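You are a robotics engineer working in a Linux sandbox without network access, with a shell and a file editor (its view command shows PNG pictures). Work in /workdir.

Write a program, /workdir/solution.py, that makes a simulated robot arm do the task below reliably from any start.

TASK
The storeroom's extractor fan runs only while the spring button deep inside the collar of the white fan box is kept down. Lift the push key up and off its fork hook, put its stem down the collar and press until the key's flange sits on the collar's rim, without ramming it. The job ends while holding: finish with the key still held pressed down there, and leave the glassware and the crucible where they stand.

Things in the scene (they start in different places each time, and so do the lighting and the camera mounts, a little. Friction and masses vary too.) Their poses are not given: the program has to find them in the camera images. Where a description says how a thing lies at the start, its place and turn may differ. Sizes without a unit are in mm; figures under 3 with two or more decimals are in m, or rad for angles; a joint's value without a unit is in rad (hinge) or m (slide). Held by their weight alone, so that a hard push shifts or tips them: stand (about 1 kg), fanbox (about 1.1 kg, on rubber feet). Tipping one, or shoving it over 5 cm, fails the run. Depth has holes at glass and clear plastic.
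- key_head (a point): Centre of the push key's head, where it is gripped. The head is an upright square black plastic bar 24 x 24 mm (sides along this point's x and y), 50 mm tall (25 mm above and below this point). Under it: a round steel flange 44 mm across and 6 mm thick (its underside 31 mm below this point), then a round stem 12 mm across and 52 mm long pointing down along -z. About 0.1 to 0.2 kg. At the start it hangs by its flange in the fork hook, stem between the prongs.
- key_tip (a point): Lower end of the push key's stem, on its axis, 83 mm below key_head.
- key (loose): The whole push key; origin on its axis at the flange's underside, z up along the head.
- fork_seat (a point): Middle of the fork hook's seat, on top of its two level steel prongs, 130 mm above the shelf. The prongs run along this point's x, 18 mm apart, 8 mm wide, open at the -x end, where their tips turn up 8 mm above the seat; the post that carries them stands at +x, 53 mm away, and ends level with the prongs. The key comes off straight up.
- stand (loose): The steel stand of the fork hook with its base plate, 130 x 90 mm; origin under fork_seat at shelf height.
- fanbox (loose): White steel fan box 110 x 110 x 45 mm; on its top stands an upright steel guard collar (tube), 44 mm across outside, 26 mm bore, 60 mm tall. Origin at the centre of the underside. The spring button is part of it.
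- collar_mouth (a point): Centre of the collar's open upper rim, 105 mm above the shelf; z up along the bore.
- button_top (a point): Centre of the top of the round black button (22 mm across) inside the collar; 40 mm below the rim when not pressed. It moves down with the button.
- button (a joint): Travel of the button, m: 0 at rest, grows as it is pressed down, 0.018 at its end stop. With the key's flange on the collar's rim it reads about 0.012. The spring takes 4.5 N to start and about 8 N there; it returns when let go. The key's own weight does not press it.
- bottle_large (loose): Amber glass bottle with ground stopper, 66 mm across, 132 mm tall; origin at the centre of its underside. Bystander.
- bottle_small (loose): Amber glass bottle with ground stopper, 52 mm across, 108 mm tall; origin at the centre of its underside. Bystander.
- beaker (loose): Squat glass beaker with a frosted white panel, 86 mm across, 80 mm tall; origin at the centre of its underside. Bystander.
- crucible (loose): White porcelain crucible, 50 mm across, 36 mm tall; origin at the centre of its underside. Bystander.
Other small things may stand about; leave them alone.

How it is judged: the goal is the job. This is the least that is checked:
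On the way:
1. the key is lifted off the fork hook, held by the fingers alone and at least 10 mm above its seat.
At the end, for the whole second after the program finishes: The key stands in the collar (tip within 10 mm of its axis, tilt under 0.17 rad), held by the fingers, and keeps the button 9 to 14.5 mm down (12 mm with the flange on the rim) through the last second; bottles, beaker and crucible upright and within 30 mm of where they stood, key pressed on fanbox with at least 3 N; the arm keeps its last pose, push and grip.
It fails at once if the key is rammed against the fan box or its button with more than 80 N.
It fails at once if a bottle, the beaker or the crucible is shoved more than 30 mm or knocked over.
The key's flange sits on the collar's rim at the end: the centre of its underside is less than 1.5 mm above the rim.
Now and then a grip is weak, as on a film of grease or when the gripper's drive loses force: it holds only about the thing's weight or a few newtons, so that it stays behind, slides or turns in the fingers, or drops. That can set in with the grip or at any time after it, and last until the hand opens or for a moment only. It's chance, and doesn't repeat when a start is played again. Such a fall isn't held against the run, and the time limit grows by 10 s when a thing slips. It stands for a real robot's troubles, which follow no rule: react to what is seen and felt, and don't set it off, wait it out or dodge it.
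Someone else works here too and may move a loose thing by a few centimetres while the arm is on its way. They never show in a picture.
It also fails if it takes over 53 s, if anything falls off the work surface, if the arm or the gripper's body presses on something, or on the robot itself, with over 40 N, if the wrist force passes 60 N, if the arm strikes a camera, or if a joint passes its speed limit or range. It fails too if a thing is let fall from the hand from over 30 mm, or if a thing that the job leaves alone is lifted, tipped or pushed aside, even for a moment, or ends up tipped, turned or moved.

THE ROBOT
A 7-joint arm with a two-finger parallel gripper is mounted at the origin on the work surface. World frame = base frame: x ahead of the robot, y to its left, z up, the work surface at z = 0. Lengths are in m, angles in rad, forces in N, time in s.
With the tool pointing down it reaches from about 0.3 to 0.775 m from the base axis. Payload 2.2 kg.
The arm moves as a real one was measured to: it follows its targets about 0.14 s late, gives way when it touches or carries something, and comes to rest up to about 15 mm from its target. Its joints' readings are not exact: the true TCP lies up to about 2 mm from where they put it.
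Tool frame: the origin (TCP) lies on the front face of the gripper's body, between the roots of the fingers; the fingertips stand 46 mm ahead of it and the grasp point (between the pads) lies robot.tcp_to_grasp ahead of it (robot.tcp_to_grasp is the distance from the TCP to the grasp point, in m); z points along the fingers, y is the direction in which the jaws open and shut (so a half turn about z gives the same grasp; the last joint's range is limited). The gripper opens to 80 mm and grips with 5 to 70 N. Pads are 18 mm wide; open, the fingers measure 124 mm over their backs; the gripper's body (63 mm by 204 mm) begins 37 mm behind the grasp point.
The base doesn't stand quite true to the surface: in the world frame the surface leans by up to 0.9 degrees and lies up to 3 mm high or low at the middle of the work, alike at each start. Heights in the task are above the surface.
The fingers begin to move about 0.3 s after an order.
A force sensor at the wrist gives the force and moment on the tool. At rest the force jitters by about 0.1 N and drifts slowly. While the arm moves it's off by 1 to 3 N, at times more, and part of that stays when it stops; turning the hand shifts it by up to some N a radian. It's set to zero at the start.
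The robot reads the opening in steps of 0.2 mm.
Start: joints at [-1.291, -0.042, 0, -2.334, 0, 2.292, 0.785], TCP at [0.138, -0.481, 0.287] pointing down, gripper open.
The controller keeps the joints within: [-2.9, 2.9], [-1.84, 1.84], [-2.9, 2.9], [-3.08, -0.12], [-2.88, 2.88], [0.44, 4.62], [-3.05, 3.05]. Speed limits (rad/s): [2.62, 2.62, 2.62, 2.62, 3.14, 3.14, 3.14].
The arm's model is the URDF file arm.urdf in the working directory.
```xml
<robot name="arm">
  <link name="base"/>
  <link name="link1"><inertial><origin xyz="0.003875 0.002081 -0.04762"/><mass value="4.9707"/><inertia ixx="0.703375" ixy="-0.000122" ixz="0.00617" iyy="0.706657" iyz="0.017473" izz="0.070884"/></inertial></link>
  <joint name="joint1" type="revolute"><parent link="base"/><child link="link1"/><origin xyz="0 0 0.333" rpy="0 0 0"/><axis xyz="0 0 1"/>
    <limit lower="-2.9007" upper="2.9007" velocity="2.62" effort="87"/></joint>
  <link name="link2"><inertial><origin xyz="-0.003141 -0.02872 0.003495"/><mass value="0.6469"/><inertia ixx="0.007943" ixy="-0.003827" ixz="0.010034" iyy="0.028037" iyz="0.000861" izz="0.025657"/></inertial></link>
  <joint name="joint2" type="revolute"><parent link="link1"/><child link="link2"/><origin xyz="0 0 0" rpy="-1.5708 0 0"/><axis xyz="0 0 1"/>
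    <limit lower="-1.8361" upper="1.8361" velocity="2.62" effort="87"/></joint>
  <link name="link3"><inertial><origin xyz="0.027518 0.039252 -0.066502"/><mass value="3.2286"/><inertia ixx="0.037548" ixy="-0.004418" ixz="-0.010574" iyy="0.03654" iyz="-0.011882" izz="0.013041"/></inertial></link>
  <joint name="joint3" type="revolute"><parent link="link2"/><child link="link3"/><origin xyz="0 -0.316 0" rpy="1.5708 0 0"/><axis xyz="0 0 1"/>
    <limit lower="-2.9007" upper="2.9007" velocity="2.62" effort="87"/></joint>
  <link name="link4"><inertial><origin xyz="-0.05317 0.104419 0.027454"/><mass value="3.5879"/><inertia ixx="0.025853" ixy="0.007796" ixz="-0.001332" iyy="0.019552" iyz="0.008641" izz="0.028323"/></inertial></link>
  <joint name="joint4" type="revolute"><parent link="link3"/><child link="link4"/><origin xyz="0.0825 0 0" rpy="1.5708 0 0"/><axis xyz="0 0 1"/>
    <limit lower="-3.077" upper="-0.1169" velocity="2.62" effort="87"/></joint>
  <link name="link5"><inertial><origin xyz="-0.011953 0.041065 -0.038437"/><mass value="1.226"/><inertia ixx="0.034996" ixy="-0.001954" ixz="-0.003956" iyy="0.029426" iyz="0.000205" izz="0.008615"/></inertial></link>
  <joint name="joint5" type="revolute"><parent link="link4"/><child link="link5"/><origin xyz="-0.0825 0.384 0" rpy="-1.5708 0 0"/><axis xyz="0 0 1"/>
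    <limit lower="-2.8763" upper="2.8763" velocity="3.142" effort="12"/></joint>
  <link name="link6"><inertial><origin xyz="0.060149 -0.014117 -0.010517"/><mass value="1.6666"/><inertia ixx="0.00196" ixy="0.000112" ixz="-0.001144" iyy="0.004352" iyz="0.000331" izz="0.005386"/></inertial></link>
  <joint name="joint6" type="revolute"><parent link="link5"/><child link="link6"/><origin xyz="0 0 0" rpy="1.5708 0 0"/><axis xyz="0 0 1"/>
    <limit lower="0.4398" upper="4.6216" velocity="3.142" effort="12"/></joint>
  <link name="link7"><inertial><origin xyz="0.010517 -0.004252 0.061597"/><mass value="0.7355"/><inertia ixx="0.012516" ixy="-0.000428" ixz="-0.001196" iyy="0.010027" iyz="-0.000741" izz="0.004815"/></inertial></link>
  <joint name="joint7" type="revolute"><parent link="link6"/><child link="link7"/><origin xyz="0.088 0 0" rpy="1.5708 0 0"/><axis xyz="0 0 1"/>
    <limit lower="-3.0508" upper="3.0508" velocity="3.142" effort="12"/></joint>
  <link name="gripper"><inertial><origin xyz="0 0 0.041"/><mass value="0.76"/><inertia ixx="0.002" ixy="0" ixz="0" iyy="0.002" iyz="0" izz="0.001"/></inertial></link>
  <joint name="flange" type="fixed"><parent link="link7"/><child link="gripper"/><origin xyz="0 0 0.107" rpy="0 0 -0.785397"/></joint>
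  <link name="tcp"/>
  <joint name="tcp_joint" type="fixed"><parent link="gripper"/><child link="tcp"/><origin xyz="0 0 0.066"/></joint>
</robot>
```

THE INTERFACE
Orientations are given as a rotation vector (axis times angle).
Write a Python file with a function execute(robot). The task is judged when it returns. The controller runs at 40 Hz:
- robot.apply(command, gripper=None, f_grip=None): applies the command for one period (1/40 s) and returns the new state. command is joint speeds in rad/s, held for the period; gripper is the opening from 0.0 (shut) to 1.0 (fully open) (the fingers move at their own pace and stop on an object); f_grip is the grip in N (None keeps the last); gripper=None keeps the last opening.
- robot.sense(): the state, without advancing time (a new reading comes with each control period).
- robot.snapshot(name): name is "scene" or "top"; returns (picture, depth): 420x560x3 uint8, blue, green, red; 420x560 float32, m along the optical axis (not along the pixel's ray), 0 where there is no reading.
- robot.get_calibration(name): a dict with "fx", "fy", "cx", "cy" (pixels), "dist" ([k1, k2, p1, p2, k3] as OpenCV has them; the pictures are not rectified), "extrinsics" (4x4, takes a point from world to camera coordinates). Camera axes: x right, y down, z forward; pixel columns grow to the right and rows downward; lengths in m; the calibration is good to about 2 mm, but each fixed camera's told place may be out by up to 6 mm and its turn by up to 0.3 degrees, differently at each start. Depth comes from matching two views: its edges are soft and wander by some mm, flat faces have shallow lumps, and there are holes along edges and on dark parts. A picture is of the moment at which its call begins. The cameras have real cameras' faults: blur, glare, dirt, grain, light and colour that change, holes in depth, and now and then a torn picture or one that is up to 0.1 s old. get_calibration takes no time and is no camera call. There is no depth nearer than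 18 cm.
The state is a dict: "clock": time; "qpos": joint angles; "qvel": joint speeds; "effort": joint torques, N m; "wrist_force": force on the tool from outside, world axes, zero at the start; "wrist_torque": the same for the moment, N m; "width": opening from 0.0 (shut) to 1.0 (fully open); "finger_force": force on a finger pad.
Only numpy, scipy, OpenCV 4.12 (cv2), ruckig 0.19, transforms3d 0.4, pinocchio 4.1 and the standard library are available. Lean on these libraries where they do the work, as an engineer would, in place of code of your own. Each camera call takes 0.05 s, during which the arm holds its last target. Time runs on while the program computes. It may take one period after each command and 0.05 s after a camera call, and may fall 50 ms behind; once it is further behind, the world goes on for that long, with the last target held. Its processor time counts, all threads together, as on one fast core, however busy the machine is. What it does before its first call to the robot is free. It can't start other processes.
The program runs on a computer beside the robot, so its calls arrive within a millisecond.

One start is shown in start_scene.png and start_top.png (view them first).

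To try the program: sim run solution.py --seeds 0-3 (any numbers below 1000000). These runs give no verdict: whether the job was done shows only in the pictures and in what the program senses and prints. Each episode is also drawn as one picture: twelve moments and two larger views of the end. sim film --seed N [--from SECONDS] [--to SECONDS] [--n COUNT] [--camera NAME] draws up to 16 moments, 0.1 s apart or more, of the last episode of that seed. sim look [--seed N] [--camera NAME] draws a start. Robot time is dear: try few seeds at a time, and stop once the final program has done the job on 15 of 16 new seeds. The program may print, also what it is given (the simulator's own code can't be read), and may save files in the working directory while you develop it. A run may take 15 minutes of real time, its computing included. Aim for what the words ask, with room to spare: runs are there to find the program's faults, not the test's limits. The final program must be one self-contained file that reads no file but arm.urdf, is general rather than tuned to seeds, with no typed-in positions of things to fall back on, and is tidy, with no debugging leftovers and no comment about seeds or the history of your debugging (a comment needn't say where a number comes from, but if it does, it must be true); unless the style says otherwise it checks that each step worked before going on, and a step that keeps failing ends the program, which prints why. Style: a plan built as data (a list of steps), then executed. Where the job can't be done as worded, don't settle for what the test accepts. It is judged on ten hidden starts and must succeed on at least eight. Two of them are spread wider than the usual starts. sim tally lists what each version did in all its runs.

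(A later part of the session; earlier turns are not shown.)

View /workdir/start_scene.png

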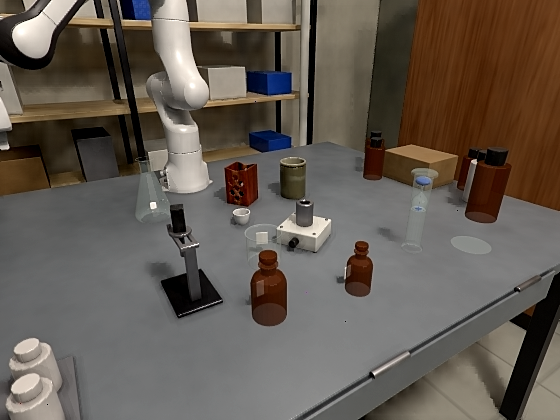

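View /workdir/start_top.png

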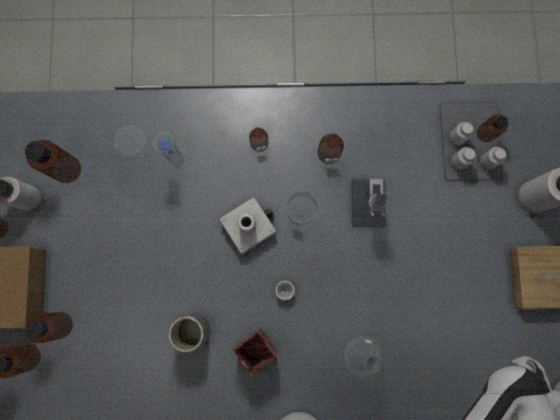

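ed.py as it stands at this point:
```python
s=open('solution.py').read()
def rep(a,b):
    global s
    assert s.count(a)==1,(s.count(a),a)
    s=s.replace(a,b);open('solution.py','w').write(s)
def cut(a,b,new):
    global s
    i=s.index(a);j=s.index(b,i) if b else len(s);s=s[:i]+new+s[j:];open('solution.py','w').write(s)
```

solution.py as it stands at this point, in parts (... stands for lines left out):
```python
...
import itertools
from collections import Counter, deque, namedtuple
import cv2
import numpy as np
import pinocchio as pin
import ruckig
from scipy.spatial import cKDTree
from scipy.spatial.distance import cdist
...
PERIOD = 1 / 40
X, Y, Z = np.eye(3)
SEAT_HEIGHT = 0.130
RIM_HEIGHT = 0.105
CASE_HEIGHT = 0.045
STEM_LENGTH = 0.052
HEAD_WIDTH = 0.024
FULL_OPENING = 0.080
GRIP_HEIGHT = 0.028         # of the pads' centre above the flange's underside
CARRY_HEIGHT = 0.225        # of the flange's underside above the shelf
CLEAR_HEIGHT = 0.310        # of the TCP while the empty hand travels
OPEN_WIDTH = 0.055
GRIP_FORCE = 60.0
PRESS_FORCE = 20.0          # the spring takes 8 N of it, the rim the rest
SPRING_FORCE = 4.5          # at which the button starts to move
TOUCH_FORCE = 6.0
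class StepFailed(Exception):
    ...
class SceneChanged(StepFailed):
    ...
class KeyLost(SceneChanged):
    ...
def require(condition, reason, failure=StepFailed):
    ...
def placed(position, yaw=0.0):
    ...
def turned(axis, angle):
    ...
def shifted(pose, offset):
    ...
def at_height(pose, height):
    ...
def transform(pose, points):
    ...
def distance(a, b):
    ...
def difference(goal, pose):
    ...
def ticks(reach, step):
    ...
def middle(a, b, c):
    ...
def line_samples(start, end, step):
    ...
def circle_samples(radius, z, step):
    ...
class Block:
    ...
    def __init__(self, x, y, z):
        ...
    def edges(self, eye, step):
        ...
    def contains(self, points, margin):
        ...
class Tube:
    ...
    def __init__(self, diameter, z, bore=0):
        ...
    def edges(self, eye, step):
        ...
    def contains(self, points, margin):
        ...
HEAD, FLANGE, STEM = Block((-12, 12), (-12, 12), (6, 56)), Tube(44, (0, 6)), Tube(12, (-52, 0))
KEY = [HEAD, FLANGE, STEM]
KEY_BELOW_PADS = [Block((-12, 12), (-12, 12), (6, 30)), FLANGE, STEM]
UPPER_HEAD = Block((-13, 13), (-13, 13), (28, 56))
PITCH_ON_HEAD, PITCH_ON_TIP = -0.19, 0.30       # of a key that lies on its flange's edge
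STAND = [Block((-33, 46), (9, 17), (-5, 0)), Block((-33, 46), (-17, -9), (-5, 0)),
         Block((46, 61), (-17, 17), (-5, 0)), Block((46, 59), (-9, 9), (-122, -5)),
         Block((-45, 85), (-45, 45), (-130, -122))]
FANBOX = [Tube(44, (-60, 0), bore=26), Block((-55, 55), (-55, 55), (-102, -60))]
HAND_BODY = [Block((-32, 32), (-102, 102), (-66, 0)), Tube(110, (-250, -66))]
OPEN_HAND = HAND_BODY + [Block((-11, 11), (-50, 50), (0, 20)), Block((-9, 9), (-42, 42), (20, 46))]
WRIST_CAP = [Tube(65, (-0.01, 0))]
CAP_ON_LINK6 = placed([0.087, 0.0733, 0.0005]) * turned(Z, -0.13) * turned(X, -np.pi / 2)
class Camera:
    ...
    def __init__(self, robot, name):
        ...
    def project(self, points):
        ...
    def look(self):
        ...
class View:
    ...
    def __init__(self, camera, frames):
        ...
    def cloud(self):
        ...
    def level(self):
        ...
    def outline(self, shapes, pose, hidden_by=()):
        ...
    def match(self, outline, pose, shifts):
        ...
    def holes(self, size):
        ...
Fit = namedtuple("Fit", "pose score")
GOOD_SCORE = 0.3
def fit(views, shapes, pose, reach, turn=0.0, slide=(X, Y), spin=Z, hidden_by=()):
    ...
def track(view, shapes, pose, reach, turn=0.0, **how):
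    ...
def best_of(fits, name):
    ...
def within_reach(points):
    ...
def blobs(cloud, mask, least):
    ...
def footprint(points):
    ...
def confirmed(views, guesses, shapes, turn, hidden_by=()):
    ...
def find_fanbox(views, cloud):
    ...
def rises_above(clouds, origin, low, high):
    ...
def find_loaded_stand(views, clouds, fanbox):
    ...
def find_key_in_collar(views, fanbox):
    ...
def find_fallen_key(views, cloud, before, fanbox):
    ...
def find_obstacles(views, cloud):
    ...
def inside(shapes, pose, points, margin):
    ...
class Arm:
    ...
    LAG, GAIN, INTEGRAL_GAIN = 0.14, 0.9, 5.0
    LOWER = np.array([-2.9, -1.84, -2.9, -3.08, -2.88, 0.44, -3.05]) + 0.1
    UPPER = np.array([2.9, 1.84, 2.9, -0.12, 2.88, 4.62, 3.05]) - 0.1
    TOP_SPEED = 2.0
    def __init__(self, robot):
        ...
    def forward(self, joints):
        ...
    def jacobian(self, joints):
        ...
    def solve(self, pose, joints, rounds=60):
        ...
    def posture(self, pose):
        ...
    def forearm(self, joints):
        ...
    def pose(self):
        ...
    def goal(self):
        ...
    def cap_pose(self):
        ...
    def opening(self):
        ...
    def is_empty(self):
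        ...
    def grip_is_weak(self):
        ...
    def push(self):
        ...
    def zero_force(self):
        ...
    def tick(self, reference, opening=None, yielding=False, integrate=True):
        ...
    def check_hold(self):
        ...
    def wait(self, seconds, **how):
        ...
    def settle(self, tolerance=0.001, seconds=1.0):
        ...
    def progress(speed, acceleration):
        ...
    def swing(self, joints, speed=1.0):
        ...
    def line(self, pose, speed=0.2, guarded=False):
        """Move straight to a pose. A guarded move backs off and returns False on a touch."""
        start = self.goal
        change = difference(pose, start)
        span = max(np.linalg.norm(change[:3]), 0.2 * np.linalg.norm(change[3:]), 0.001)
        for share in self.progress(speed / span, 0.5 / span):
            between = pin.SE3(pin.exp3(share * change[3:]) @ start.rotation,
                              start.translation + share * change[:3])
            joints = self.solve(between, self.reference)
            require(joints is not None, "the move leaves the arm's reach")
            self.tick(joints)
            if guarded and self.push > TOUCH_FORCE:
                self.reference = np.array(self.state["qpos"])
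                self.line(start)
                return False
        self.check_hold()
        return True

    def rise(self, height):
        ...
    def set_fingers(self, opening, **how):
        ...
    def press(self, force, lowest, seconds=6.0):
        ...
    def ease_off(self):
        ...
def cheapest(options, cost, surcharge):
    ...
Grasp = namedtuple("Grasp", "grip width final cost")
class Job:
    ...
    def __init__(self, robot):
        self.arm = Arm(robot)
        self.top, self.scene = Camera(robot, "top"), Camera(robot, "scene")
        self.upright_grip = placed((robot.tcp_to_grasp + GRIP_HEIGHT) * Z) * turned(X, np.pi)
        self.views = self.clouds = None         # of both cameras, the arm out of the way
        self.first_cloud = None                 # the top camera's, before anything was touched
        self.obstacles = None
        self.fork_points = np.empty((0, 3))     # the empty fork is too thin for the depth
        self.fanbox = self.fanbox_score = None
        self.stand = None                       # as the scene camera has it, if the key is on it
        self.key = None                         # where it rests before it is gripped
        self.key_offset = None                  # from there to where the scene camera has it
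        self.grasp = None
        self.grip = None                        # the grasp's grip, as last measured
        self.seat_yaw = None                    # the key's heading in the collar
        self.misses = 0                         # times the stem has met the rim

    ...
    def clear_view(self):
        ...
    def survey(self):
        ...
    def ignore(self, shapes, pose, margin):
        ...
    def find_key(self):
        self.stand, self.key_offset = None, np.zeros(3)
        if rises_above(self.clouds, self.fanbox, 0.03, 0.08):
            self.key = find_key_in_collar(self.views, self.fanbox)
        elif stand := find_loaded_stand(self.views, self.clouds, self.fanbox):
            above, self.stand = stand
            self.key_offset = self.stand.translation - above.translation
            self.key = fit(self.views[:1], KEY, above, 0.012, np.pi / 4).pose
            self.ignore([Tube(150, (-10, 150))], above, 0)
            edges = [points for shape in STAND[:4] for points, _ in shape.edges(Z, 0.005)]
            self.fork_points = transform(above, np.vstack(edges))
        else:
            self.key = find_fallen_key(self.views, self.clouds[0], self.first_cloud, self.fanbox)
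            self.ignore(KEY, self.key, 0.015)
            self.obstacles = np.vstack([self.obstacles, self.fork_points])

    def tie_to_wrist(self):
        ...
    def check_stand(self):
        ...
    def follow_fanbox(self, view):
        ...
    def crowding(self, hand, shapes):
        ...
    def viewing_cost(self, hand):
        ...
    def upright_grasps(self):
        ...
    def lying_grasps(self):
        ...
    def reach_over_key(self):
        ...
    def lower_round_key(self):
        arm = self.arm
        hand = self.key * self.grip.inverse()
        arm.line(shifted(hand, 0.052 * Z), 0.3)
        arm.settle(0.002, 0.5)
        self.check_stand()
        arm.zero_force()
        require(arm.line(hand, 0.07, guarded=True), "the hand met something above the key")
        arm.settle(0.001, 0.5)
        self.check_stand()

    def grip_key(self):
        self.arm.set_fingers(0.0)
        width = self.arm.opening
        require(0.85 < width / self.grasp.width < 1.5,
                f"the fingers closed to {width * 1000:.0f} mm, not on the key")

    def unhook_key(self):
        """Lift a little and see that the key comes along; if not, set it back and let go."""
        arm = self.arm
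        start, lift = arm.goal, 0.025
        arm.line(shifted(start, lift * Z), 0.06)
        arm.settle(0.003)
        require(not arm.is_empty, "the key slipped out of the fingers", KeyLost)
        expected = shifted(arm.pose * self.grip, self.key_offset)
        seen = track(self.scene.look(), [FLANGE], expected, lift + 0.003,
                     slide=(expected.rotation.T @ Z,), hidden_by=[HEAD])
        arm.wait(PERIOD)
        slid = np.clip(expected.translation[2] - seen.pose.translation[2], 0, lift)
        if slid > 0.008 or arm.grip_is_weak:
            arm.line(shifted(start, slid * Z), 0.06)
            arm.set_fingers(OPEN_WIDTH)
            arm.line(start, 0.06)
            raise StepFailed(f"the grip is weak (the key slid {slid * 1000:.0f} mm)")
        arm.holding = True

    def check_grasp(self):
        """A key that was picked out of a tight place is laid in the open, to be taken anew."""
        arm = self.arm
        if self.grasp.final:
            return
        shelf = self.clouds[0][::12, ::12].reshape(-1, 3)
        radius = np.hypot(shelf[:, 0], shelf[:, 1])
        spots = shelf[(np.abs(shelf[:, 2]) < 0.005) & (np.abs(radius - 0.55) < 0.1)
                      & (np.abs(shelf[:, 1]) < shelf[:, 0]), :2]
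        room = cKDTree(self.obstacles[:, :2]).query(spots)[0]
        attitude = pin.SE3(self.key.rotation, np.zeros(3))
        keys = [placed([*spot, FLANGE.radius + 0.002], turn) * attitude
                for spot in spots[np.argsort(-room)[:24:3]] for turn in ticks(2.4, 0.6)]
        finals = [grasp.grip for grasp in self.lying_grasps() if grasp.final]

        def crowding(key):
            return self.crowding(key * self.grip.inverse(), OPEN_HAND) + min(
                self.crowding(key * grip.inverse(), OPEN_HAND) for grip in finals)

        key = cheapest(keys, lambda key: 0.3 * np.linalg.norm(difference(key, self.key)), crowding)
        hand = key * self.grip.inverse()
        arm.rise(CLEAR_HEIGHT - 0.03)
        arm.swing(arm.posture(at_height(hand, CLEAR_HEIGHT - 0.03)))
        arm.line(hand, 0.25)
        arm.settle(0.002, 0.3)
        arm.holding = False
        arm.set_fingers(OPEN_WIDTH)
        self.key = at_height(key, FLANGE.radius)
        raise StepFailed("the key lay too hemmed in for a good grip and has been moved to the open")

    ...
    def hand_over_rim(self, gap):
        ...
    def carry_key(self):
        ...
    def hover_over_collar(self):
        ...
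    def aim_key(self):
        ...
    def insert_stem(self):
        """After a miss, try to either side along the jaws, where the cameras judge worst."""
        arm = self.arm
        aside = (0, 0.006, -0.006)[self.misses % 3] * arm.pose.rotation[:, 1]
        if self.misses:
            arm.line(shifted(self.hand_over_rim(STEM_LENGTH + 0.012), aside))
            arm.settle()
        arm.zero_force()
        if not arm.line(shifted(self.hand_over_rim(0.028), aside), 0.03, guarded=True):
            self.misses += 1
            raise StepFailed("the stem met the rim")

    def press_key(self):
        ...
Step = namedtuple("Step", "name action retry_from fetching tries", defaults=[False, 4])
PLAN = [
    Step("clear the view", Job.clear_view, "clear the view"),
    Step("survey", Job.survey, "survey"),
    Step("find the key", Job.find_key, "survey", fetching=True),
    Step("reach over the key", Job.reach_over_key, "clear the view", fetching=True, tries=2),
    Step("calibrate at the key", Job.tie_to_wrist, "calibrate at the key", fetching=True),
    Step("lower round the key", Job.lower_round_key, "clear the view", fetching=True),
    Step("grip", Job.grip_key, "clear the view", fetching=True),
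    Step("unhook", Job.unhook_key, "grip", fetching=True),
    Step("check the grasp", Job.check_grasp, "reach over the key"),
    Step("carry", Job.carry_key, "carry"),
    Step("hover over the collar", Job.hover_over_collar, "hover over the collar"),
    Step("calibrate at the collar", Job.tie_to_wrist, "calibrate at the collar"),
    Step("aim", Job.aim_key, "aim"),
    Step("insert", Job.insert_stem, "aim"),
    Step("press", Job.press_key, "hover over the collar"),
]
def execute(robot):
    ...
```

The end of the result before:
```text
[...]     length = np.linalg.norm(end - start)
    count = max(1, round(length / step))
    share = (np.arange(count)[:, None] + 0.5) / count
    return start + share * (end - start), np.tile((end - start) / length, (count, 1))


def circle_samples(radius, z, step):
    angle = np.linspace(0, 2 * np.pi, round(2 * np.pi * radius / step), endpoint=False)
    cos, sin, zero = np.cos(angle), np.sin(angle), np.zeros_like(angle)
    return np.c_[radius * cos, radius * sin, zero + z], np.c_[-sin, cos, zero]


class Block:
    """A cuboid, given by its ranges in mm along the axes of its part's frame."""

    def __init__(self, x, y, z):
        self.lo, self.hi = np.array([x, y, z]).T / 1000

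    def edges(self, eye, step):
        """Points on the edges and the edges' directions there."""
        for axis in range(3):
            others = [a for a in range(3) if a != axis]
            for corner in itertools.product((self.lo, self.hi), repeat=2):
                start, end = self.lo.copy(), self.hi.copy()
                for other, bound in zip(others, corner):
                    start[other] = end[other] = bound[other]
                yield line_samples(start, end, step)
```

```bash
cd /workdir; sim run solution.py --seeds 100-107 | cut -c1-220
```

```text
seed 100: ran (20.86 s, 1.21 s of it while the program computed)
  peaks (forces smoothed over 0.04 s; joint_speed as a share of its limit): {'wrist_N': 17.45, 'joint_speed': 0.39}
  printed:
    Holding the key down with 18 N, after 11.7 mm against the spring and +0.6 mm from where the cameras put the rim.
seed 101: ran (20.88 s, 1.43 s of it while the program computed)
  peaks (forces smoothed over 0.04 s; joint_speed as a share of its limit): {'wrist_N': 16.76, 'joint_speed': 0.39}
  printed:
    Holding the key down with 18 N, after 11.4 mm against the spring and +2.2 mm from where the cameras put the rim.
seed 102: ran (24.75 s, 1.57 s of it while the program computed)
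  peaks (forces smoothed over 0.04 s; joint_speed as a share of its limit): {'wrist_N': 17.1, 'joint_speed': 0.39}; upsets: ['fanbox was moved 26 mm at 14.5 s']
  printed:
    The fan box has moved by 24 mm.
    Holding the key down with 18 N, after 11.6 mm against the spring and +2.4 mm from where the cameras put the rim.
seed 103: ran (22.37 s, 2.47 s of it while the program computed)
  peaks (forces smoothed over 0.04 s; joint_speed as a share of its limit): {'wrist_N': 17.61, 'joint_speed': 0.37}; upsets: ['fanbox was moved 18 mm at 12.3 s']
  printed:
    The fan box has moved by 18 mm.
    Holding the key down with 18 N, after 11.7 mm against the spring and +0.4 mm from where the cameras put the rim.
seed 104: ran (25.03 s, 1.11 s of it while the program computed)
  peaks (forces smoothed over 0.04 s; joint_speed as a share of its limit): {'wrist_N': 17.14, 'joint_speed': 0.4}
  printed:
    11.4 s, unhook: the grip is weak (the key slid 0 mm)
    Holding the key down with 18 N, after 11.5 mm against the spring and +1.8 mm from where the cameras put the rim.
seed 105: ran (23.38 s, 2.46 s of it while the program computed)
  peaks (forces smoothed over 0.04 s; joint_speed as a share of its limit): {'wrist_N': 17.07, 'joint_speed': 0.4}; upsets: ['fanbox was moved 29 mm at 14.3 s']
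  printed:
    The fan box has moved by 29 mm.
    Holding the key down with 18 N, after 11.3 mm against the spring and +2.2 mm from where the cameras put the rim.
seed 106: ran (25.27 s, 1.49 s of it while the program computed)
  peaks (forces smoothed over 0.04 s; joint_speed as a share of its limit): {'wrist_N': 16.94, 'joint_speed': 0.4}
  printed:
    11.1 s, unhook: the grip is weak (the key slid 0 mm)
    Holding the key down with 18 N, after 11.5 mm against the spring and +0.4 mm from where the cameras put the rim.
seed 107: ran (25.12 s, 1.24 s of it while the program computed)
  peaks (forces smoothed over 0.04 s; joint_speed as a share of its limit): {'wrist_N': 9.58, 'joint_speed': 0.4}
  printed:
    11.8 s, unhook: the grip is weak (the key slid 19 mm)
    15.9 s, unhook: the grip is weak (the key slid 19 mm)
    19.9 s, unhook: the grip is weak (the key slid 22 mm)
    23.8 s, unhook: the grip is weak (the key slid 19 mm)
    Stopping: 'unhook' failed 4 times.
seed 100 drawn, picture: /workdir/pics/film_51_100.png
seed 101 drawn, picture: /workdir/pics/film_51_101.png
seed 102 drawn, picture: /workdir/pics/film_51_102.png
seed 103 drawn, picture: /workdir/pics/film_51_103.png
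seed 104 drawn, picture: /workdir/pics/film_51_104.png
seed 105 drawn, picture: /workdir/pics/film_51_105.png
seed 106 drawn, picture: /workdir/pics/film_51_106.png
seed 107 drawn, picture: /workdir/pics/film_51_107.png
8 run
```

```bash
cd /workdir; cat solution.py wrap.py > dev.py; sim run dev.py --seeds 107 | cut -c1-170 | head -48; cp $(ls -t pics/fits_* | head -1) pics/z.png
```

View /workdir/pics/z.png

```text
seed 107: ran (26.78 s, 1.23 s of it while the program computed)
  peaks (forces smoothed over 0.04 s; joint_speed as a share of its limit): {'wrist_N': 17.19, 'joint_speed': 0.4}
  printed:
        0.1 clear the view           p [ 138.1 -480.6  287.1] e [0. 0. 0.] F [-0.  0.  0.] w 80.0 ff 0
      box [ 452.9 -335.5  105. ]
        0.7 survey                   p [ 137.6 -479.5  289.5] e [0. 0. 0.] F [-0.2 -0.1 -0.1] w 80.0 ff 0
          fit top n=5 score 0.57 d [ -6.7 -14.    0. ] local [-11.2 -10.8   0. ] rot [ 0.   0.  -4.6]
          fit scene n=5 score 0.73 d [2.9 6.7 0. ] local [4.7 5.7 0. ] rot [0. 0. 0.]
          fit top n=5 score 0.54 d [  7.  -12.9   0. ] local [-2.  14.5  0. ] rot [ 0.   0.  -4.6]
          fit scene n=5 score 0.54 d [2.3 7.9 0. ] local [-4.3 -7.   0. ] rot [0. 0. 0.]
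          fit top n=5 score 0.22 d [-13.3  14.2   0. ] local [-11.6  15.6   0. ] rot [ 0.   0.  -6.9]
          fit top n=5 score 0.23 d [-1.9  6.7  0. ] local [ 1.1 -6.9  0. ] rot [0.  0.  7.6]
          fit top n=3 score 0.53 d [0.7 0.2 0. ] local [ 0.7 -0.   0. ] rot [  0.   0. -26.]
        1.4 find the key             p [ 137.6 -479.5  289.5] e [0. 0. 0.] F [ 0.  -0.1 -0.1] w 80.0 ff 0
        4.5 reach over the key       p [572.7 306.4 290.1] e [ 0.6 -1.9  0.1] F [-1.7  3.7  0.3] w 54.9 ff 0
          fit top n=1 score 1.11 d [ 0.  -8.7  0. ] local [-4.  -7.6 -0.6] rot [-0.  0. -0.]
        4.6 calibrate at the key     p [572.7 297.7 290.1] e [ 0.6 -1.9  0.1] F [-1.2  3.5 -0.1] w 54.9 ff 0
          fit scene n=5 score 0.72 d [-0.3  0.6  0. ] local [-0.2  0.7  0. ] rot [0. 0. 0.]
          fit scene n=5 score 0.72 d [0. 0. 0.] local [0. 0. 0.] rot [0. 0. 0.]
          fit scene n=5 score 0.74 d [-0.5  0.7  0. ] local [-0.3  0.8  0. ] rot [0. 0. 0.]
          fit scene n=5 score 0.73 d [-0.5  0.6  0. ] local [-0.3  0.7  0. ] rot [0. 0. 0.]
        7.6 lower round the key      p [572.2 308.5 195.2] e [ 0.1  0.3 -0.2] F [-1.8  3.7 -0. ] w 54.9 ff 0
        8.3 grip                     p [572.4 308.5 195.4] e [0.3 0.3 0. ] F [-1.8  3.7 -0.3] w 23.4 ff 60
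          fit scene n=1 score 0.50 d [0.  0.  2.8] local [-0.  -0.   2.8] rot [-0.  0.  0.]
          fit scene n=1 score 0.56 d [  0.   0. -19.] local [  0.1   0.  -19. ] rot [-0.  0.  0.]
    11.7 s, unhook: the grip is weak (the key slid 19 mm)
       12.4 grip                     p [572.3 308.2 194.6] e [ 0.2 -0.1 -0.8] F [-1.6  3.8 -0.5] w 23.4 ff 60
          fit scene n=1 score 0.47 d [0. 0. 3.] local [-0. -0.  3.] rot [-0.  0.  0.]
          fit scene n=1 score 0.47 d [0. 0. 3.] local [-0. -0.  3.] rot [-0.  0.  0.]
       13.8 unhook                   p [571.  307.7 220.7] e [-1.  -0.6  0.3] F [-1.5  3.6 -1.2] w 23.4 ff 60
       13.8 check the grasp          p [571.  307.7 220.7] e [-1.  -0.6  0.3] F [-1.5  3.6 -1.2] w 23.4 ff 60
       17.3 carry                    p [ 455.2 -329.8  291. ] e [2.2 5.7 0.6] F [-1.3  4.  -1.5] w 23.4 ff 60
       18.4 hover over the collar    p [ 454.6 -336.2  262.2] e [ 1.6 -0.7 -0.2] F [-1.2  4.  -1.8] w 23.4 ff 60
          fit top n=1 score 1.10 d [1.  5.3 0. ] local [-2.3  4.9 -0.3] rot [ 0.  0. -0.]
       18.5 calibrate at the collar  p [ 455.6 -330.9  262.2] e [ 1.6 -0.7 -0.2] F [-1.4  3.9 -1.9] w 23.4 ff 60
          fit scene n=2 score 0.83 d [0. 0. 0.] local [0. 0. 0.] rot [0. 0. 0.]
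          fit scene n=2 score 0.83 d [0. 0. 0.] local [0. 0. 0.] rot [0. 0. 0.]
          fit scene n=3 score 0.89 d [-0.7 -2.4  5. ] local [ 0.  -2.5  5. ] rot [ 0.  0. -0.]
          fit scene n=3 score 0.89 d [-0.6 -2.3  5.3] local [ 0.  -2.3  5.3] rot [ 0.  0. -0.]
          fit scene n=2 score 0.79 d [ 0.5 -0.1  0. ] local [-0.3 -0.3  0. ] rot [0. 0. 0.]
          fit scene n=2 score 0.79 d [ 0.5 -0.1  0. ] local [-0.3 -0.3  0. ] rot [0. 0. 0.]
          fit scene n=3 score 0.87 d [-0.1 -0.5  0.5] local [-0.  -0.5  0.5] rot [ 0.  0. -0.]
          fit scene n=3 score 0.87 d [-0.1 -0.3  0.3] local [-0.  -0.3  0.3] rot [ 0.  0. -0.]
       20.3 aim                      p [ 454.4 -333.8  228.7] e [ 0.8 -0.6 -0.7] F [-1.4  3.7 -1.4] w 23.4 ff 60
       21.8 insert                   p [ 453.1 -333.   190.1] e [-0.6 -0.4 -2.8] F [-1.6  4.1 -2.4] w 23.4 ff 60
    Holding the key down with 18 N, after 11.7 mm against the spring and +2.2 mm from where the cameras put the rim.
       24.2 press                    p [ 454.6 -333.3  167.1] e [ 0.9 -0.8 30.2] F [-4.2  5.7 16.8] w 23.4 ff 60
    END 180_5980 t=24.2 push 1s later [-2.6  2.1 18.2] w 23.4 ff 60 flange-rim by kinematics [ 1.2 -0.9  2.2]
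```

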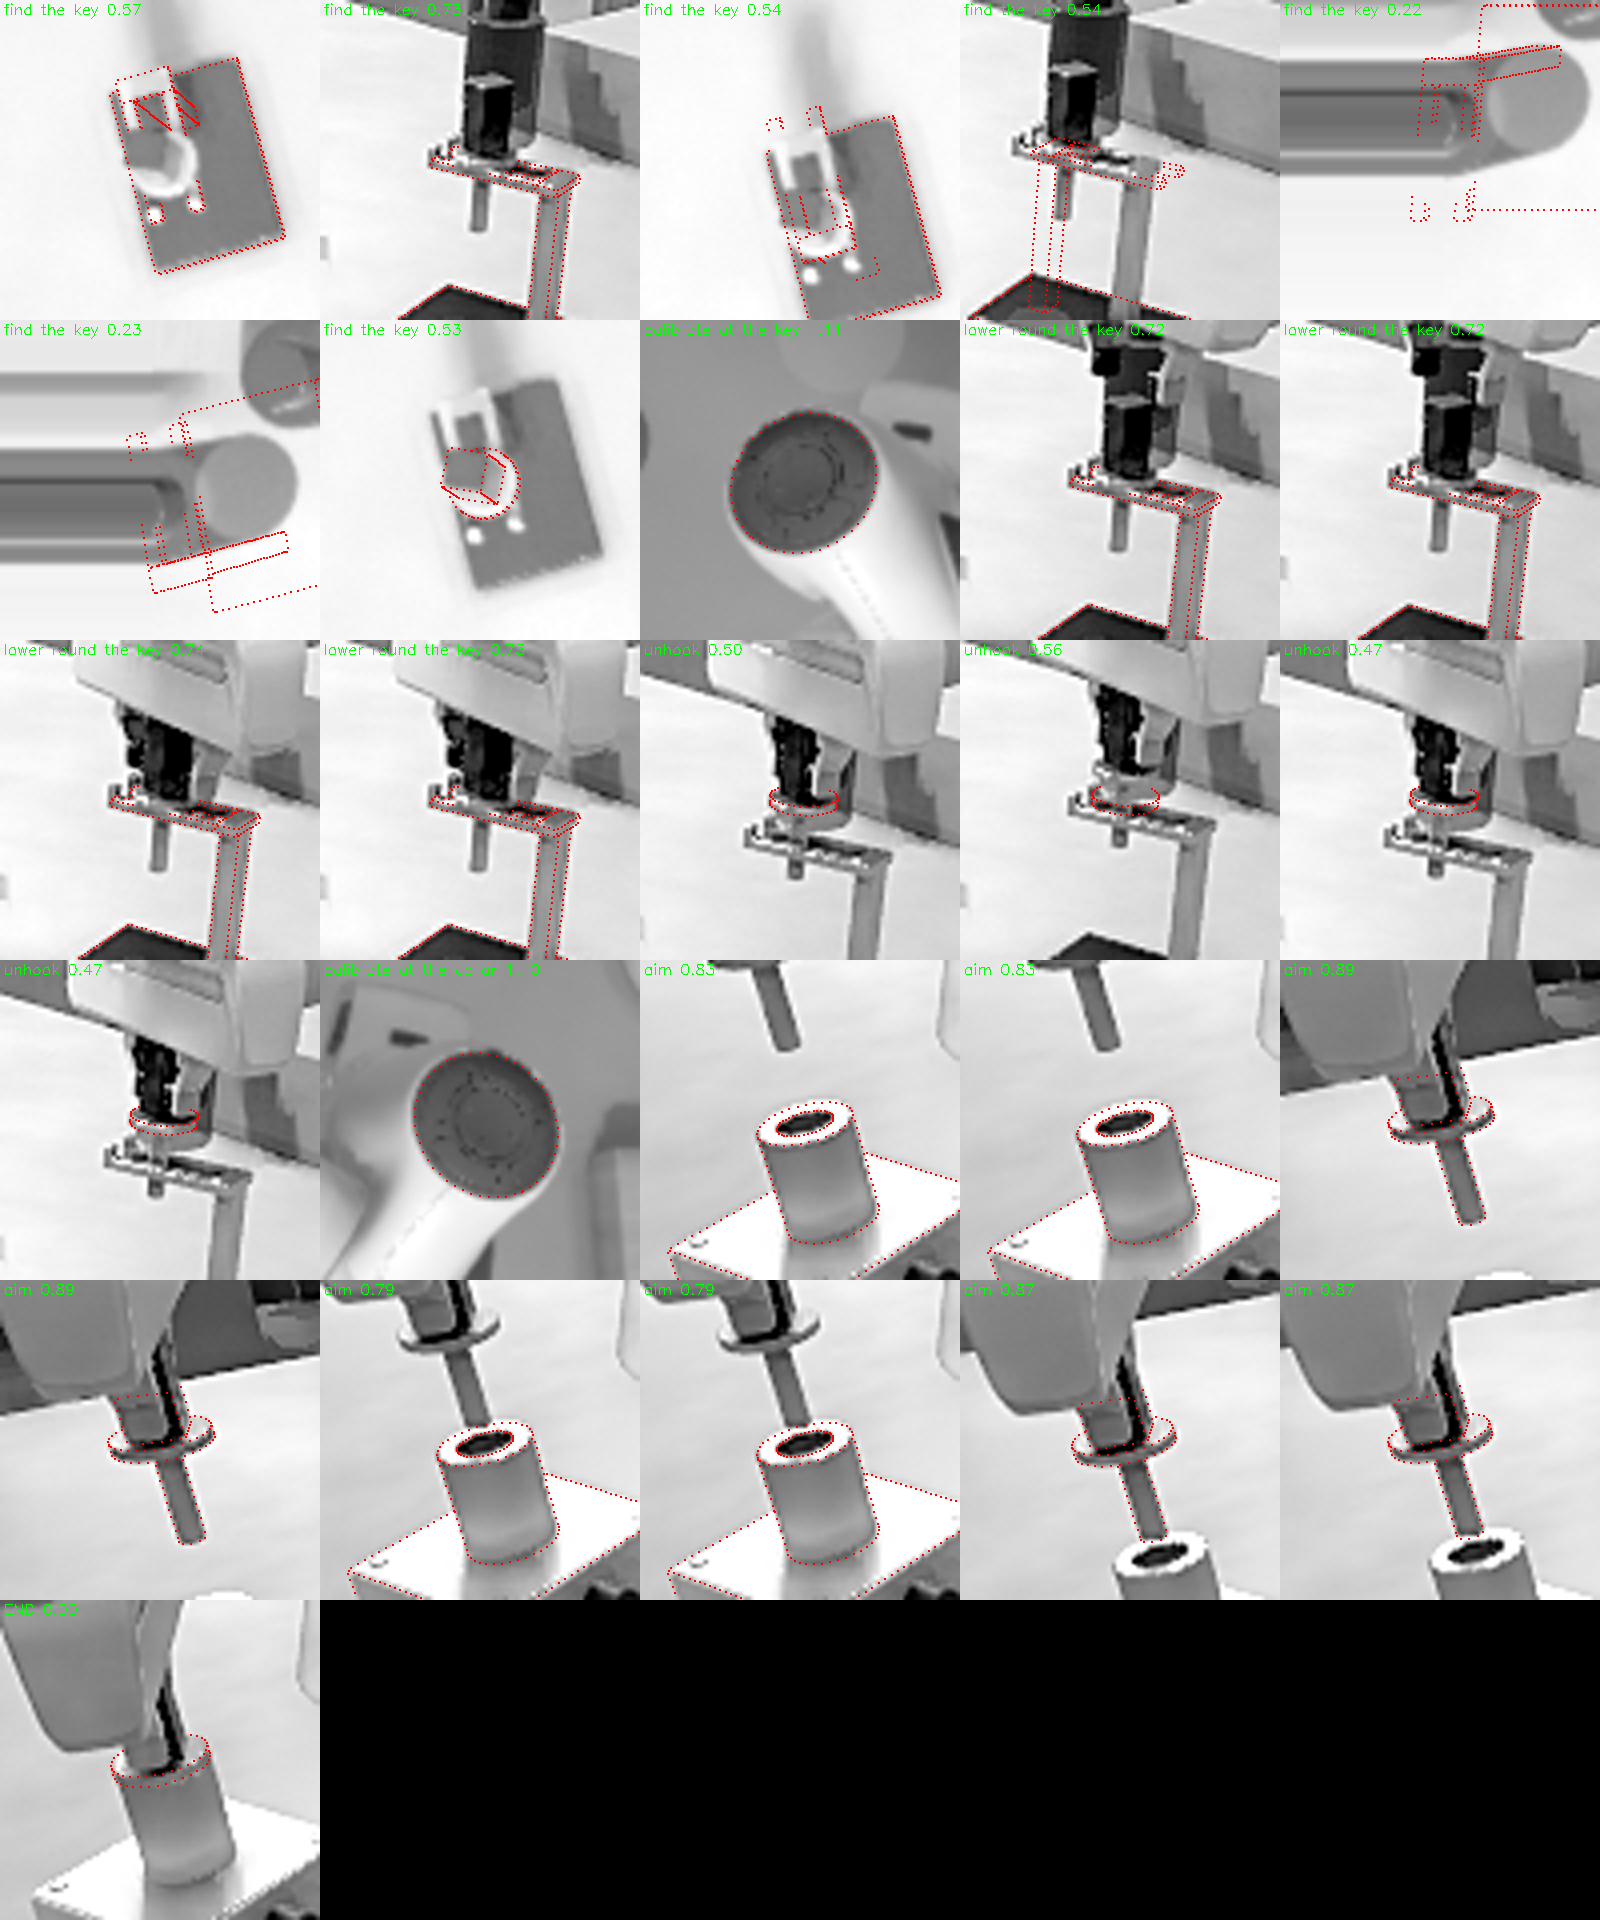

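```bash
cd /workdir; python3 - <<'E'
from ed import *
cut("    def unhook_key","    def check_grasp",'''    def unhook_key(self):
        """Lift a little and feel that the grip holds; if not, set the key back and let go."""
        arm = self.arm
        start = arm.goal
        arm.line(shifted(start, 0.025 * Z), 0.06)
        arm.settle(0.003)
        require(not arm.is_empty, "the key slipped out of the fingers", KeyLost)
        if arm.grip_is_weak:
            arm.line(start, 0.04, guarded=True)
            arm.set_fingers(OPEN_WIDTH)
            arm.line(start, 0.06)
            raise StepFailed("the grip is weak")
        arm.holding = True

''')
rep("A guarded move backs off and returns False on a touch.","A guarded move stops at a touch, and then returns False.")
rep("                self.line(start)\n                return False","                return False")
rep('''            self.misses += 1
''','''            self.misses += 1
            arm.line(self.hand_over_rim(STEM_LENGTH + 0.012) if False else start)
'''.replace("self.hand_over_rim(STEM_LENGTH + 0.012) if False else ",""))
rep('''        arm.zero_force()
        if not arm.line(shifted(self.hand_over_rim(0.028)''','''        start = arm.goal
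        arm.zero_force()
        if not arm.line(shifted(self.hand_over_rim(0.028)''')
rep('''        require(arm.line(hand, 0.07, guarded=True), "the hand met something above the key")
''','''        if not arm.line(hand, 0.07, guarded=True):
            arm.line(shifted(hand, 0.052 * Z))
            raise StepFailed("the hand met something above the key")
''')
rep("        self.key_offset = None                  # from there to where the scene camera has it\n","")
rep("self.stand, self.key_offset = None, np.zeros(3)","self.stand = None")
rep("            self.key_offset = self.stand.translation - above.translation\n","")
E
grep -n key_offset solution.py; sim run solution.py --seeds 107 | cut -c1-200;  sim run solution.py --seeds 200-207 | cut -c1-220
```

```text
seed 107: ran (20.82 s, 0.68 s of it while the program computed)
  peaks (forces smoothed over 0.04 s; joint_speed as a share of its limit): {'wrist_N': 17.13, 'joint_speed': 0.4}
  printed:
    Holding the key down with 18 N, after 12.0 mm against the spring and +2.5 mm from where the cameras put the rim.
seed 107 drawn, picture: /workdir/pics/film_53_107.png
1 run
seed 200: ran (21.26 s, 1.31 s of it while the program computed)
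  peaks (forces smoothed over 0.04 s; joint_speed as a share of its limit): {'wrist_N': 17.53, 'joint_speed': 0.4}
  printed:
    Holding the key down with 18 N, after 11.4 mm against the spring and +1.8 mm from where the cameras put the rim.
seed 201: ran (21.06 s, 1.26 s of it while the program computed)
  peaks (forces smoothed over 0.04 s; joint_speed as a share of its limit): {'wrist_N': 17.52, 'joint_speed': 0.4}
  printed:
    Holding the key down with 18 N, after 11.5 mm against the spring and +1.7 mm from where the cameras put the rim.
seed 202: ran (21.22 s, 1.17 s of it while the program computed)
  peaks (forces smoothed over 0.04 s; joint_speed as a share of its limit): {'wrist_N': 17.67, 'joint_speed': 0.4}
  printed:
    Holding the key down with 18 N, after 11.2 mm against the spring and +3.3 mm from where the cameras put the rim.
seed 203: ran (22.36 s, 1.93 s of it while the program computed)
  peaks (forces smoothed over 0.04 s; joint_speed as a share of its limit): {'wrist_N': 17.46, 'joint_speed': 0.39}; upsets: ['fanbox was moved 23 mm at 13.9 s']
  printed:
    The fan box has moved by 23 mm.
    Holding the key down with 18 N, after 11.2 mm against the spring and +2.1 mm from where the cameras put the rim.
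seed 204: ran (20.52 s, 0.52 s of it while the program computed)
  peaks (forces smoothed over 0.04 s; joint_speed as a share of its limit): {'wrist_N': 17.16, 'joint_speed': 0.4}
  printed:
    Holding the key down with 18 N, after 12.1 mm against the spring and +1.8 mm from where the cameras put the rim.
seed 205: ran (22.76 s, 2.18 s of it while the program computed)
  peaks (forces smoothed over 0.04 s; joint_speed as a share of its limit): {'wrist_N': 17.35, 'joint_speed': 0.4}; upsets: ['fanbox was moved 21 mm at 13.4 s']
  printed:
    The fan box has moved by 21 mm.
    Holding the key down with 18 N, after 11.5 mm against the spring and +2.0 mm from where the cameras put the rim.
seed 206: ran (23.3 s, 1.65 s of it while the program computed)
  peaks (forces smoothed over 0.04 s; joint_speed as a share of its limit): {'wrist_N': 17.52, 'joint_speed': 0.4}; upsets: ['fanbox was moved 22 mm at 14.3 s']
  printed:
    The fan box has moved by 22 mm.
    Holding the key down with 18 N, after 11.6 mm against the spring and +1.5 mm from where the cameras put the rim.
seed 207: ran (22.5 s, 2.02 s of it while the program computed)
  peaks (forces smoothed over 0.04 s; joint_speed as a share of its limit): {'wrist_N': 17.76, 'joint_speed': 0.4}; upsets: ['fanbox was moved 16 mm at 2.9 s']
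  printed:
    The fan box has moved by 16 mm.
    Holding the key down with 18 N, after 11.5 mm against the spring and +2.0 mm from where the cameras put the rim.
seed 200 drawn, picture: /workdir/pics/film_61_200.png
seed 201 drawn, picture: /workdir/pics/film_61_201.png
seed 202 drawn, picture: /workdir/pics/film_61_202.png
seed 203 drawn, picture: /workdir/pics/film_61_203.png
seed 204 drawn, picture: /workdir/pics/film_61_204.png
seed 205 drawn, picture: /workdir/pics/film_61_205.png
seed 206 drawn, picture: /workdir/pics/film_61_206.png
seed 207 drawn, picture: /workdir/pics/film_61_207.png
8 run
```

```bash
cd /workdir; sim tally | tail -4 | cut -c1-250; sim run solution.py --seeds 208-215 | cut -c1-220
```

```text
version 21, dev.py: 1 runs, on seeds 5; peak wrist force 18 N, highest fall 0 mm, largest shift of a thing to be left alone 0 mm
version 22, solution.py: 8 runs, on seeds 100-107; peak wrist force 18 N, highest fall 6 mm, largest shift of a thing to be left alone 0 mm
version 23, dev.py: 1 runs, on seeds 107; peak wrist force 17 N, highest fall 8 mm, largest shift of a thing to be left alone 0 mm
version 24, solution.py as it stands: 9 runs, on seeds 107,200-207; peak wrist force 18 N, highest fall 0 mm, largest shift of a thing to be left alone 0 mm
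seed 208: ran (20.03 s, 0.86 s of it while the program computed)
  peaks (forces smoothed over 0.04 s; joint_speed as a share of its limit): {'wrist_N': 17.32, 'joint_speed': 0.4}
  printed:
    Holding the key down with 18 N, after 11.7 mm against the spring and +1.9 mm from where the cameras put the rim.
seed 209: ran (21.88 s, 1.21 s of it while the program computed)
  peaks (forces smoothed over 0.04 s; joint_speed as a share of its limit): {'wrist_N': 17.4, 'joint_speed': 0.4}
  printed:
    Holding the key down with 18 N, after 12.2 mm against the spring and +1.1 mm from where the cameras put the rim.
seed 210: ran (21.34 s, 1.59 s of it while the program computed)
  peaks (forces smoothed over 0.04 s; joint_speed as a share of its limit): {'wrist_N': 17.28, 'joint_speed': 0.39}; upsets: ['fanbox was moved 23 mm at 12.3 s']
  printed:
    The fan box has moved by 23 mm.
    Holding the key down with 18 N, after 11.4 mm against the spring and -0.7 mm from where the cameras put the rim.
seed 211: ran (22.12 s, 1.48 s of it while the program computed)
  peaks (forces smoothed over 0.04 s; joint_speed as a share of its limit): {'wrist_N': 17.0, 'joint_speed': 0.4}; upsets: ['fanbox was moved 22 mm at 13.0 s']
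  printed:
    The fan box has moved by 22 mm.
    Holding the key down with 18 N, after 11.7 mm against the spring and +0.1 mm from where the cameras put the rim.
seed 212: ran (20.11 s, 1.16 s of it while the program computed)
  peaks (forces smoothed over 0.04 s; joint_speed as a share of its limit): {'wrist_N': 17.09, 'joint_speed': 0.38}
  printed:
    Holding the key down with 18 N, after 11.2 mm against the spring and -0.9 mm from where the cameras put the rim.
seed 213: ran (23.19 s, 1.42 s of it while the program computed)
  peaks (forces smoothed over 0.04 s; joint_speed as a share of its limit): {'wrist_N': 17.63, 'joint_speed': 0.4}
  printed:
    The fan box has moved by 2 mm.
    Holding the key down with 18 N, after 12.2 mm against the spring and -0.1 mm from where the cameras put the rim.
seed 214: ran (20.92 s, 1.49 s of it while the program computed)
  peaks (forces smoothed over 0.04 s; joint_speed as a share of its limit): {'wrist_N': 17.25, 'joint_speed': 0.4}; upsets: ['fanbox was moved 24 mm at 10.9 s']
  printed:
    The fan box has moved by 23 mm.
    Holding the key down with 18 N, after 11.2 mm against the spring and +0.6 mm from where the cameras put the rim.
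seed 215: ran (21.55 s, 1.43 s of it while the program computed)
  peaks (forces smoothed over 0.04 s; joint_speed as a share of its limit): {'wrist_N': 17.58, 'joint_speed': 0.4}; upsets: ['fanbox was moved 25 mm at 2.4 s']
  printed:
    The fan box has moved by 25 mm.
    Holding the key down with 18 N, after 11.5 mm against the spring and +1.2 mm from where the cameras put the rim.
seed 208 drawn, picture: /workdir/pics/film_69_208.png
seed 209 drawn, picture: /workdir/pics/film_69_209.png
seed 210 drawn, picture: /workdir/pics/film_69_210.png
seed 211 drawn, picture: /workdir/pics/film_69_211.png
seed 212 drawn, picture: /workdir/pics/film_69_212.png
seed 213 drawn, picture: /workdir/pics/film_69_213.png
seed 214 drawn, picture: /workdir/pics/film_69_214.png
seed 215 drawn, picture: /workdir/pics/film_69_215.png
8 run
```

```bash
cd /workdir; python3 - <<'E'
import cv2,glob,numpy as np
T=[]
for n in range(200,216):
    a=cv2.imread(glob.glob(f'pics/film_*_{n}.png')[0])[675:,600:][90:370,90:480];a=cv2.resize(a,None,fx=1.25,fy=1.25,interpolation=2);cv2.putText(a,str(n),(5,20),0,.7,(0,255,0),2);T.append(a)
cv2.imwrite('pics/z.png',np.vstack([np.hstack(T[i:i+4]) for i in range(0,16,4)]))
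E
(cat solution.py wrap.py x_drop.py; echo "WHEN='unhook';DELAY=.3;MODE='weak'") > dev.py; sim run dev.py --seeds 200 | grep -E "^seed|peaks|INJECT|s, |Holding|END|Trace|Error" | cut -c1-200
sim tally | cut -c1-200; awk 'length>100' solution.py; grep -n -i -E "seed|debug|pickle|open\(" solution.py; wc -l solution.py
```

View /workdir/pics/z.png

```text
seed 200: ran (26.17 s, 1.29 s of it while the program computed)
  peaks (forces smoothed over 0.04 s; joint_speed as a share of its limit): {'wrist_N': 17.67, 'joint_speed': 0.4}
    INJECT at 8.65
    11.4 s, unhook: the grip is weak
    Holding the key down with 18 N, after 11.4 mm against the spring and +1.9 mm from where the cameras put the rim.
    END 335_6047 t=23.4 push 1s later [-3.6 -0.3 18.3] w 23.6 ff 60 flange-rim by kinematics [ 1.5 -0.4  1.9]
seed 200 drawn, picture: /workdir/pics/film_70_200.png
versions 1-13: 35 runs
version 14, dev.py: 1 runs, on seeds 1; peak wrist force 3 N, highest fall 80 mm, largest shift of a thing to be left alone 94 mm
version 15, dev.py: 1 runs, on seeds 6; peak wrist force 3 N, highest fall 133 mm, largest shift of a thing to be left alone 0 mm
version 16, dev.py: 1 runs, on seeds 8; peak wrist force 3 N, highest fall 122 mm, largest shift of a thing to be left alone 0 mm
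version 17, dev.py: 1 runs, on seeds 0; peak wrist force 17 N, highest fall 15 mm, largest shift of a thing to be left alone 0 mm
version 18, dev.py: 1 runs, on seeds 5; peak wrist force 18 N, highest fall 16 mm, largest shift of a thing to be left alone 0 mm
version 19, dev.py: 1 runs, on seeds 5; peak wrist force 18 N, highest fall 0 mm, largest shift of a thing to be left alone 0 mm
version 20, dev.py: 1 runs, on seeds 8; peak wrist force 17 N, highest fall 0 mm, largest shift of a thing to be left alone 0 mm
version 21, dev.py: 1 runs, on seeds 5; peak wrist force 18 N, highest fall 0 mm, largest shift of a thing to be left alone 0 mm
version 22, solution.py: 8 runs, on seeds 100-107; peak wrist force 18 N, highest fall 6 mm, largest shift of a thing to be left alone 0 mm
version 23, dev.py: 1 runs, on seeds 107; peak wrist force 17 N, highest fall 8 mm, largest shift of a thing to be left alone 0 mm
version 24, solution.py as it stands: 17 runs, on seeds 107,200-215; peak wrist force 18 N, highest fall 0 mm, largest shift of a thing to be left alone 0 mm
version 25, dev.py: 1 runs, on seeds 200; peak wrist force 18 N, highest fall 0 mm, largest shift of a thing to be left alone 0 mm
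467:        seed = self.home.copy()
468:        seed[0] = np.arctan2(pose.translation[1], pose.translation[0])
469:        seed[6] += seed[0] - np.arctan2(pose.rotation[0, 1], -pose.rotation[1, 1])
470:        seed[6] = (seed[6] + np.pi) % (2 * np.pi) - np.pi
471:        return self.solve(pose, seed)
977 solution.py
```

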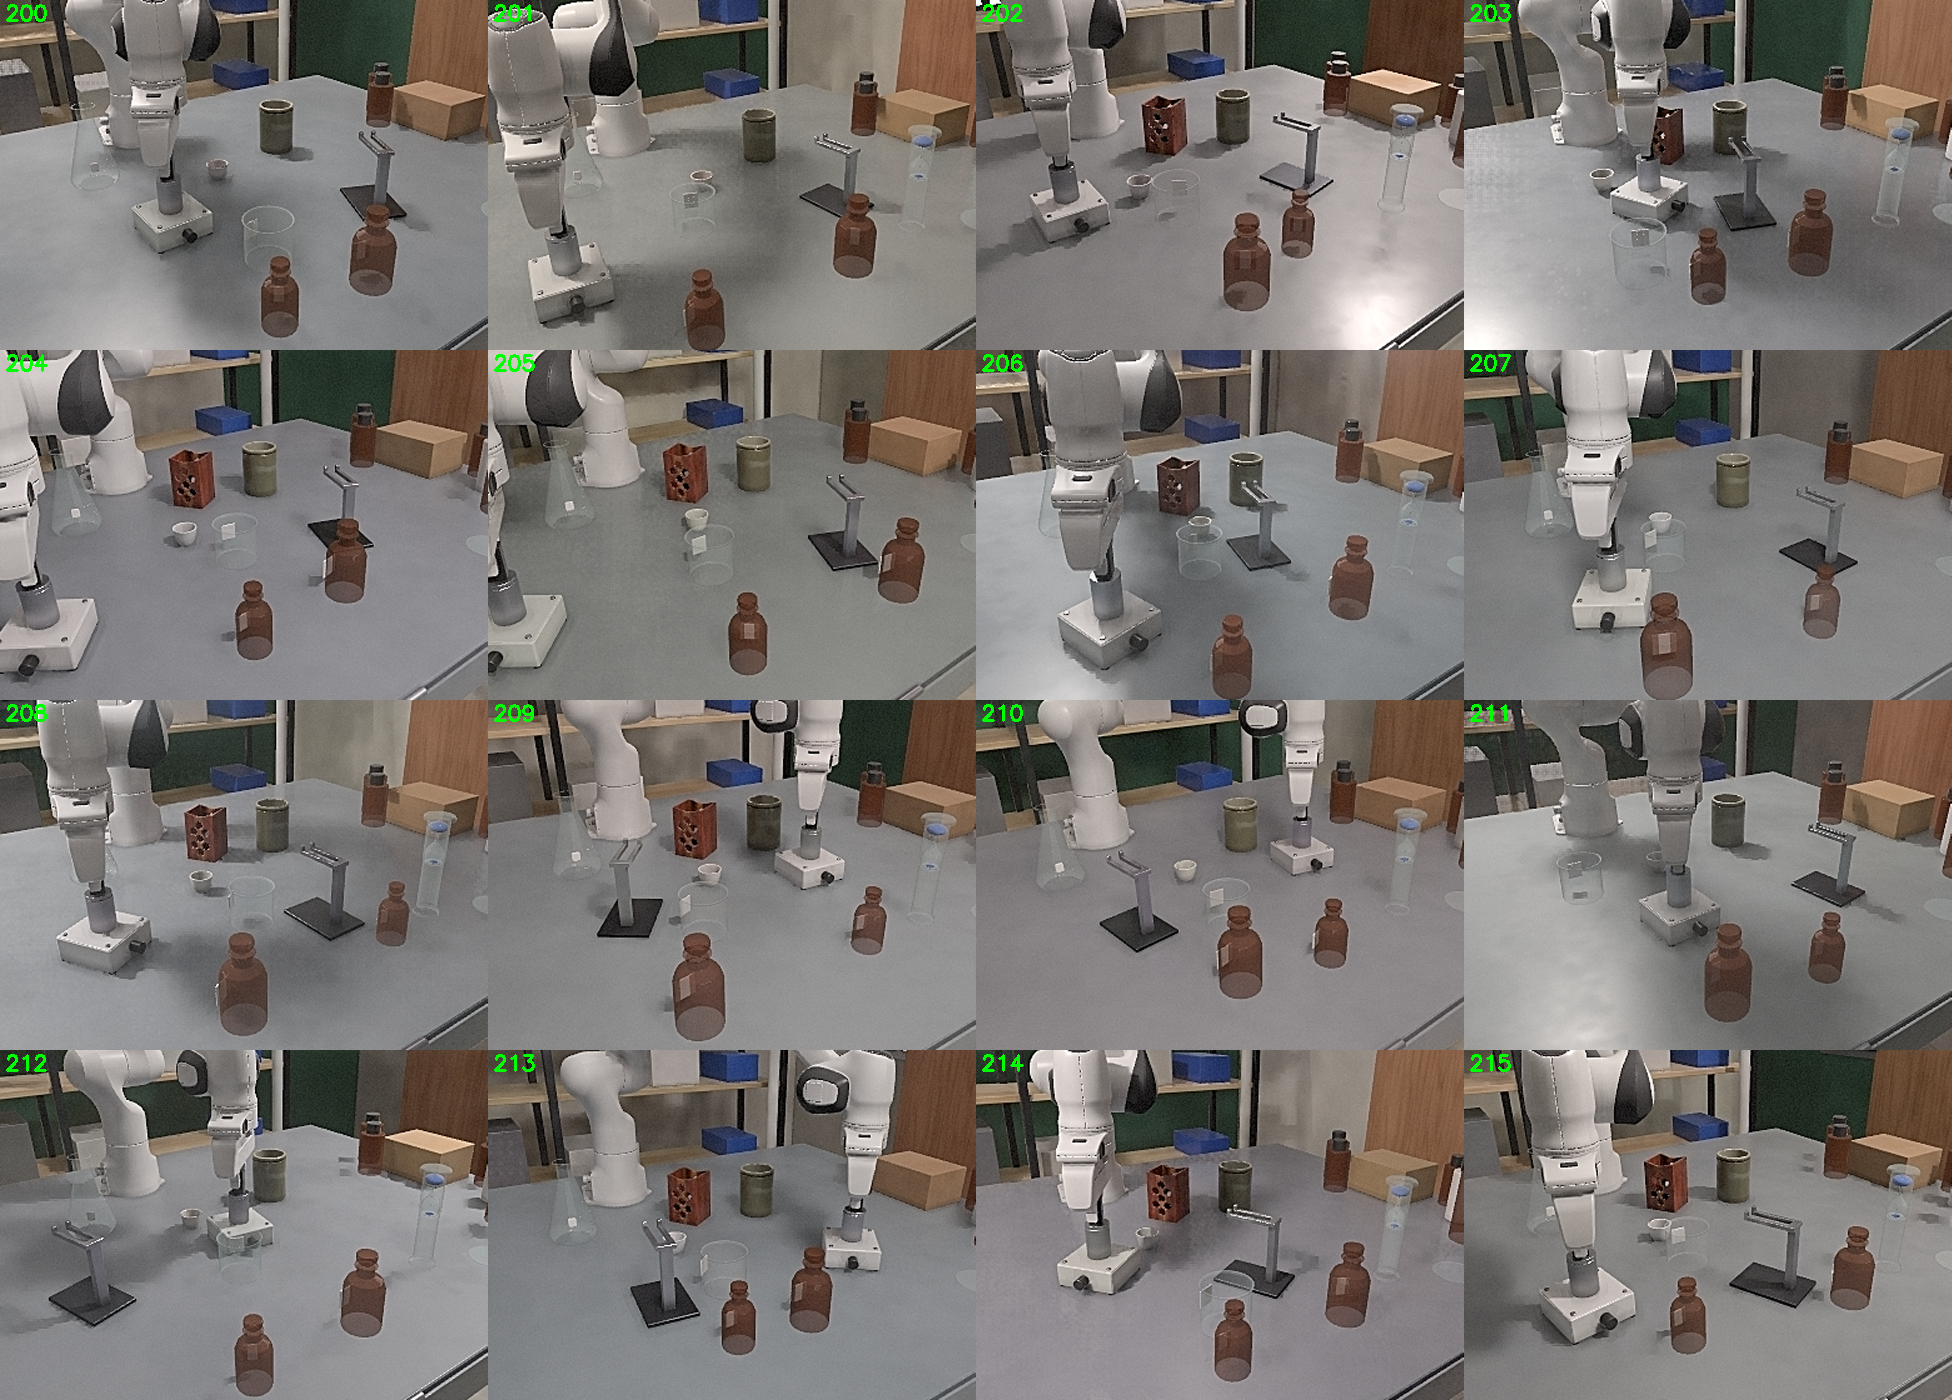

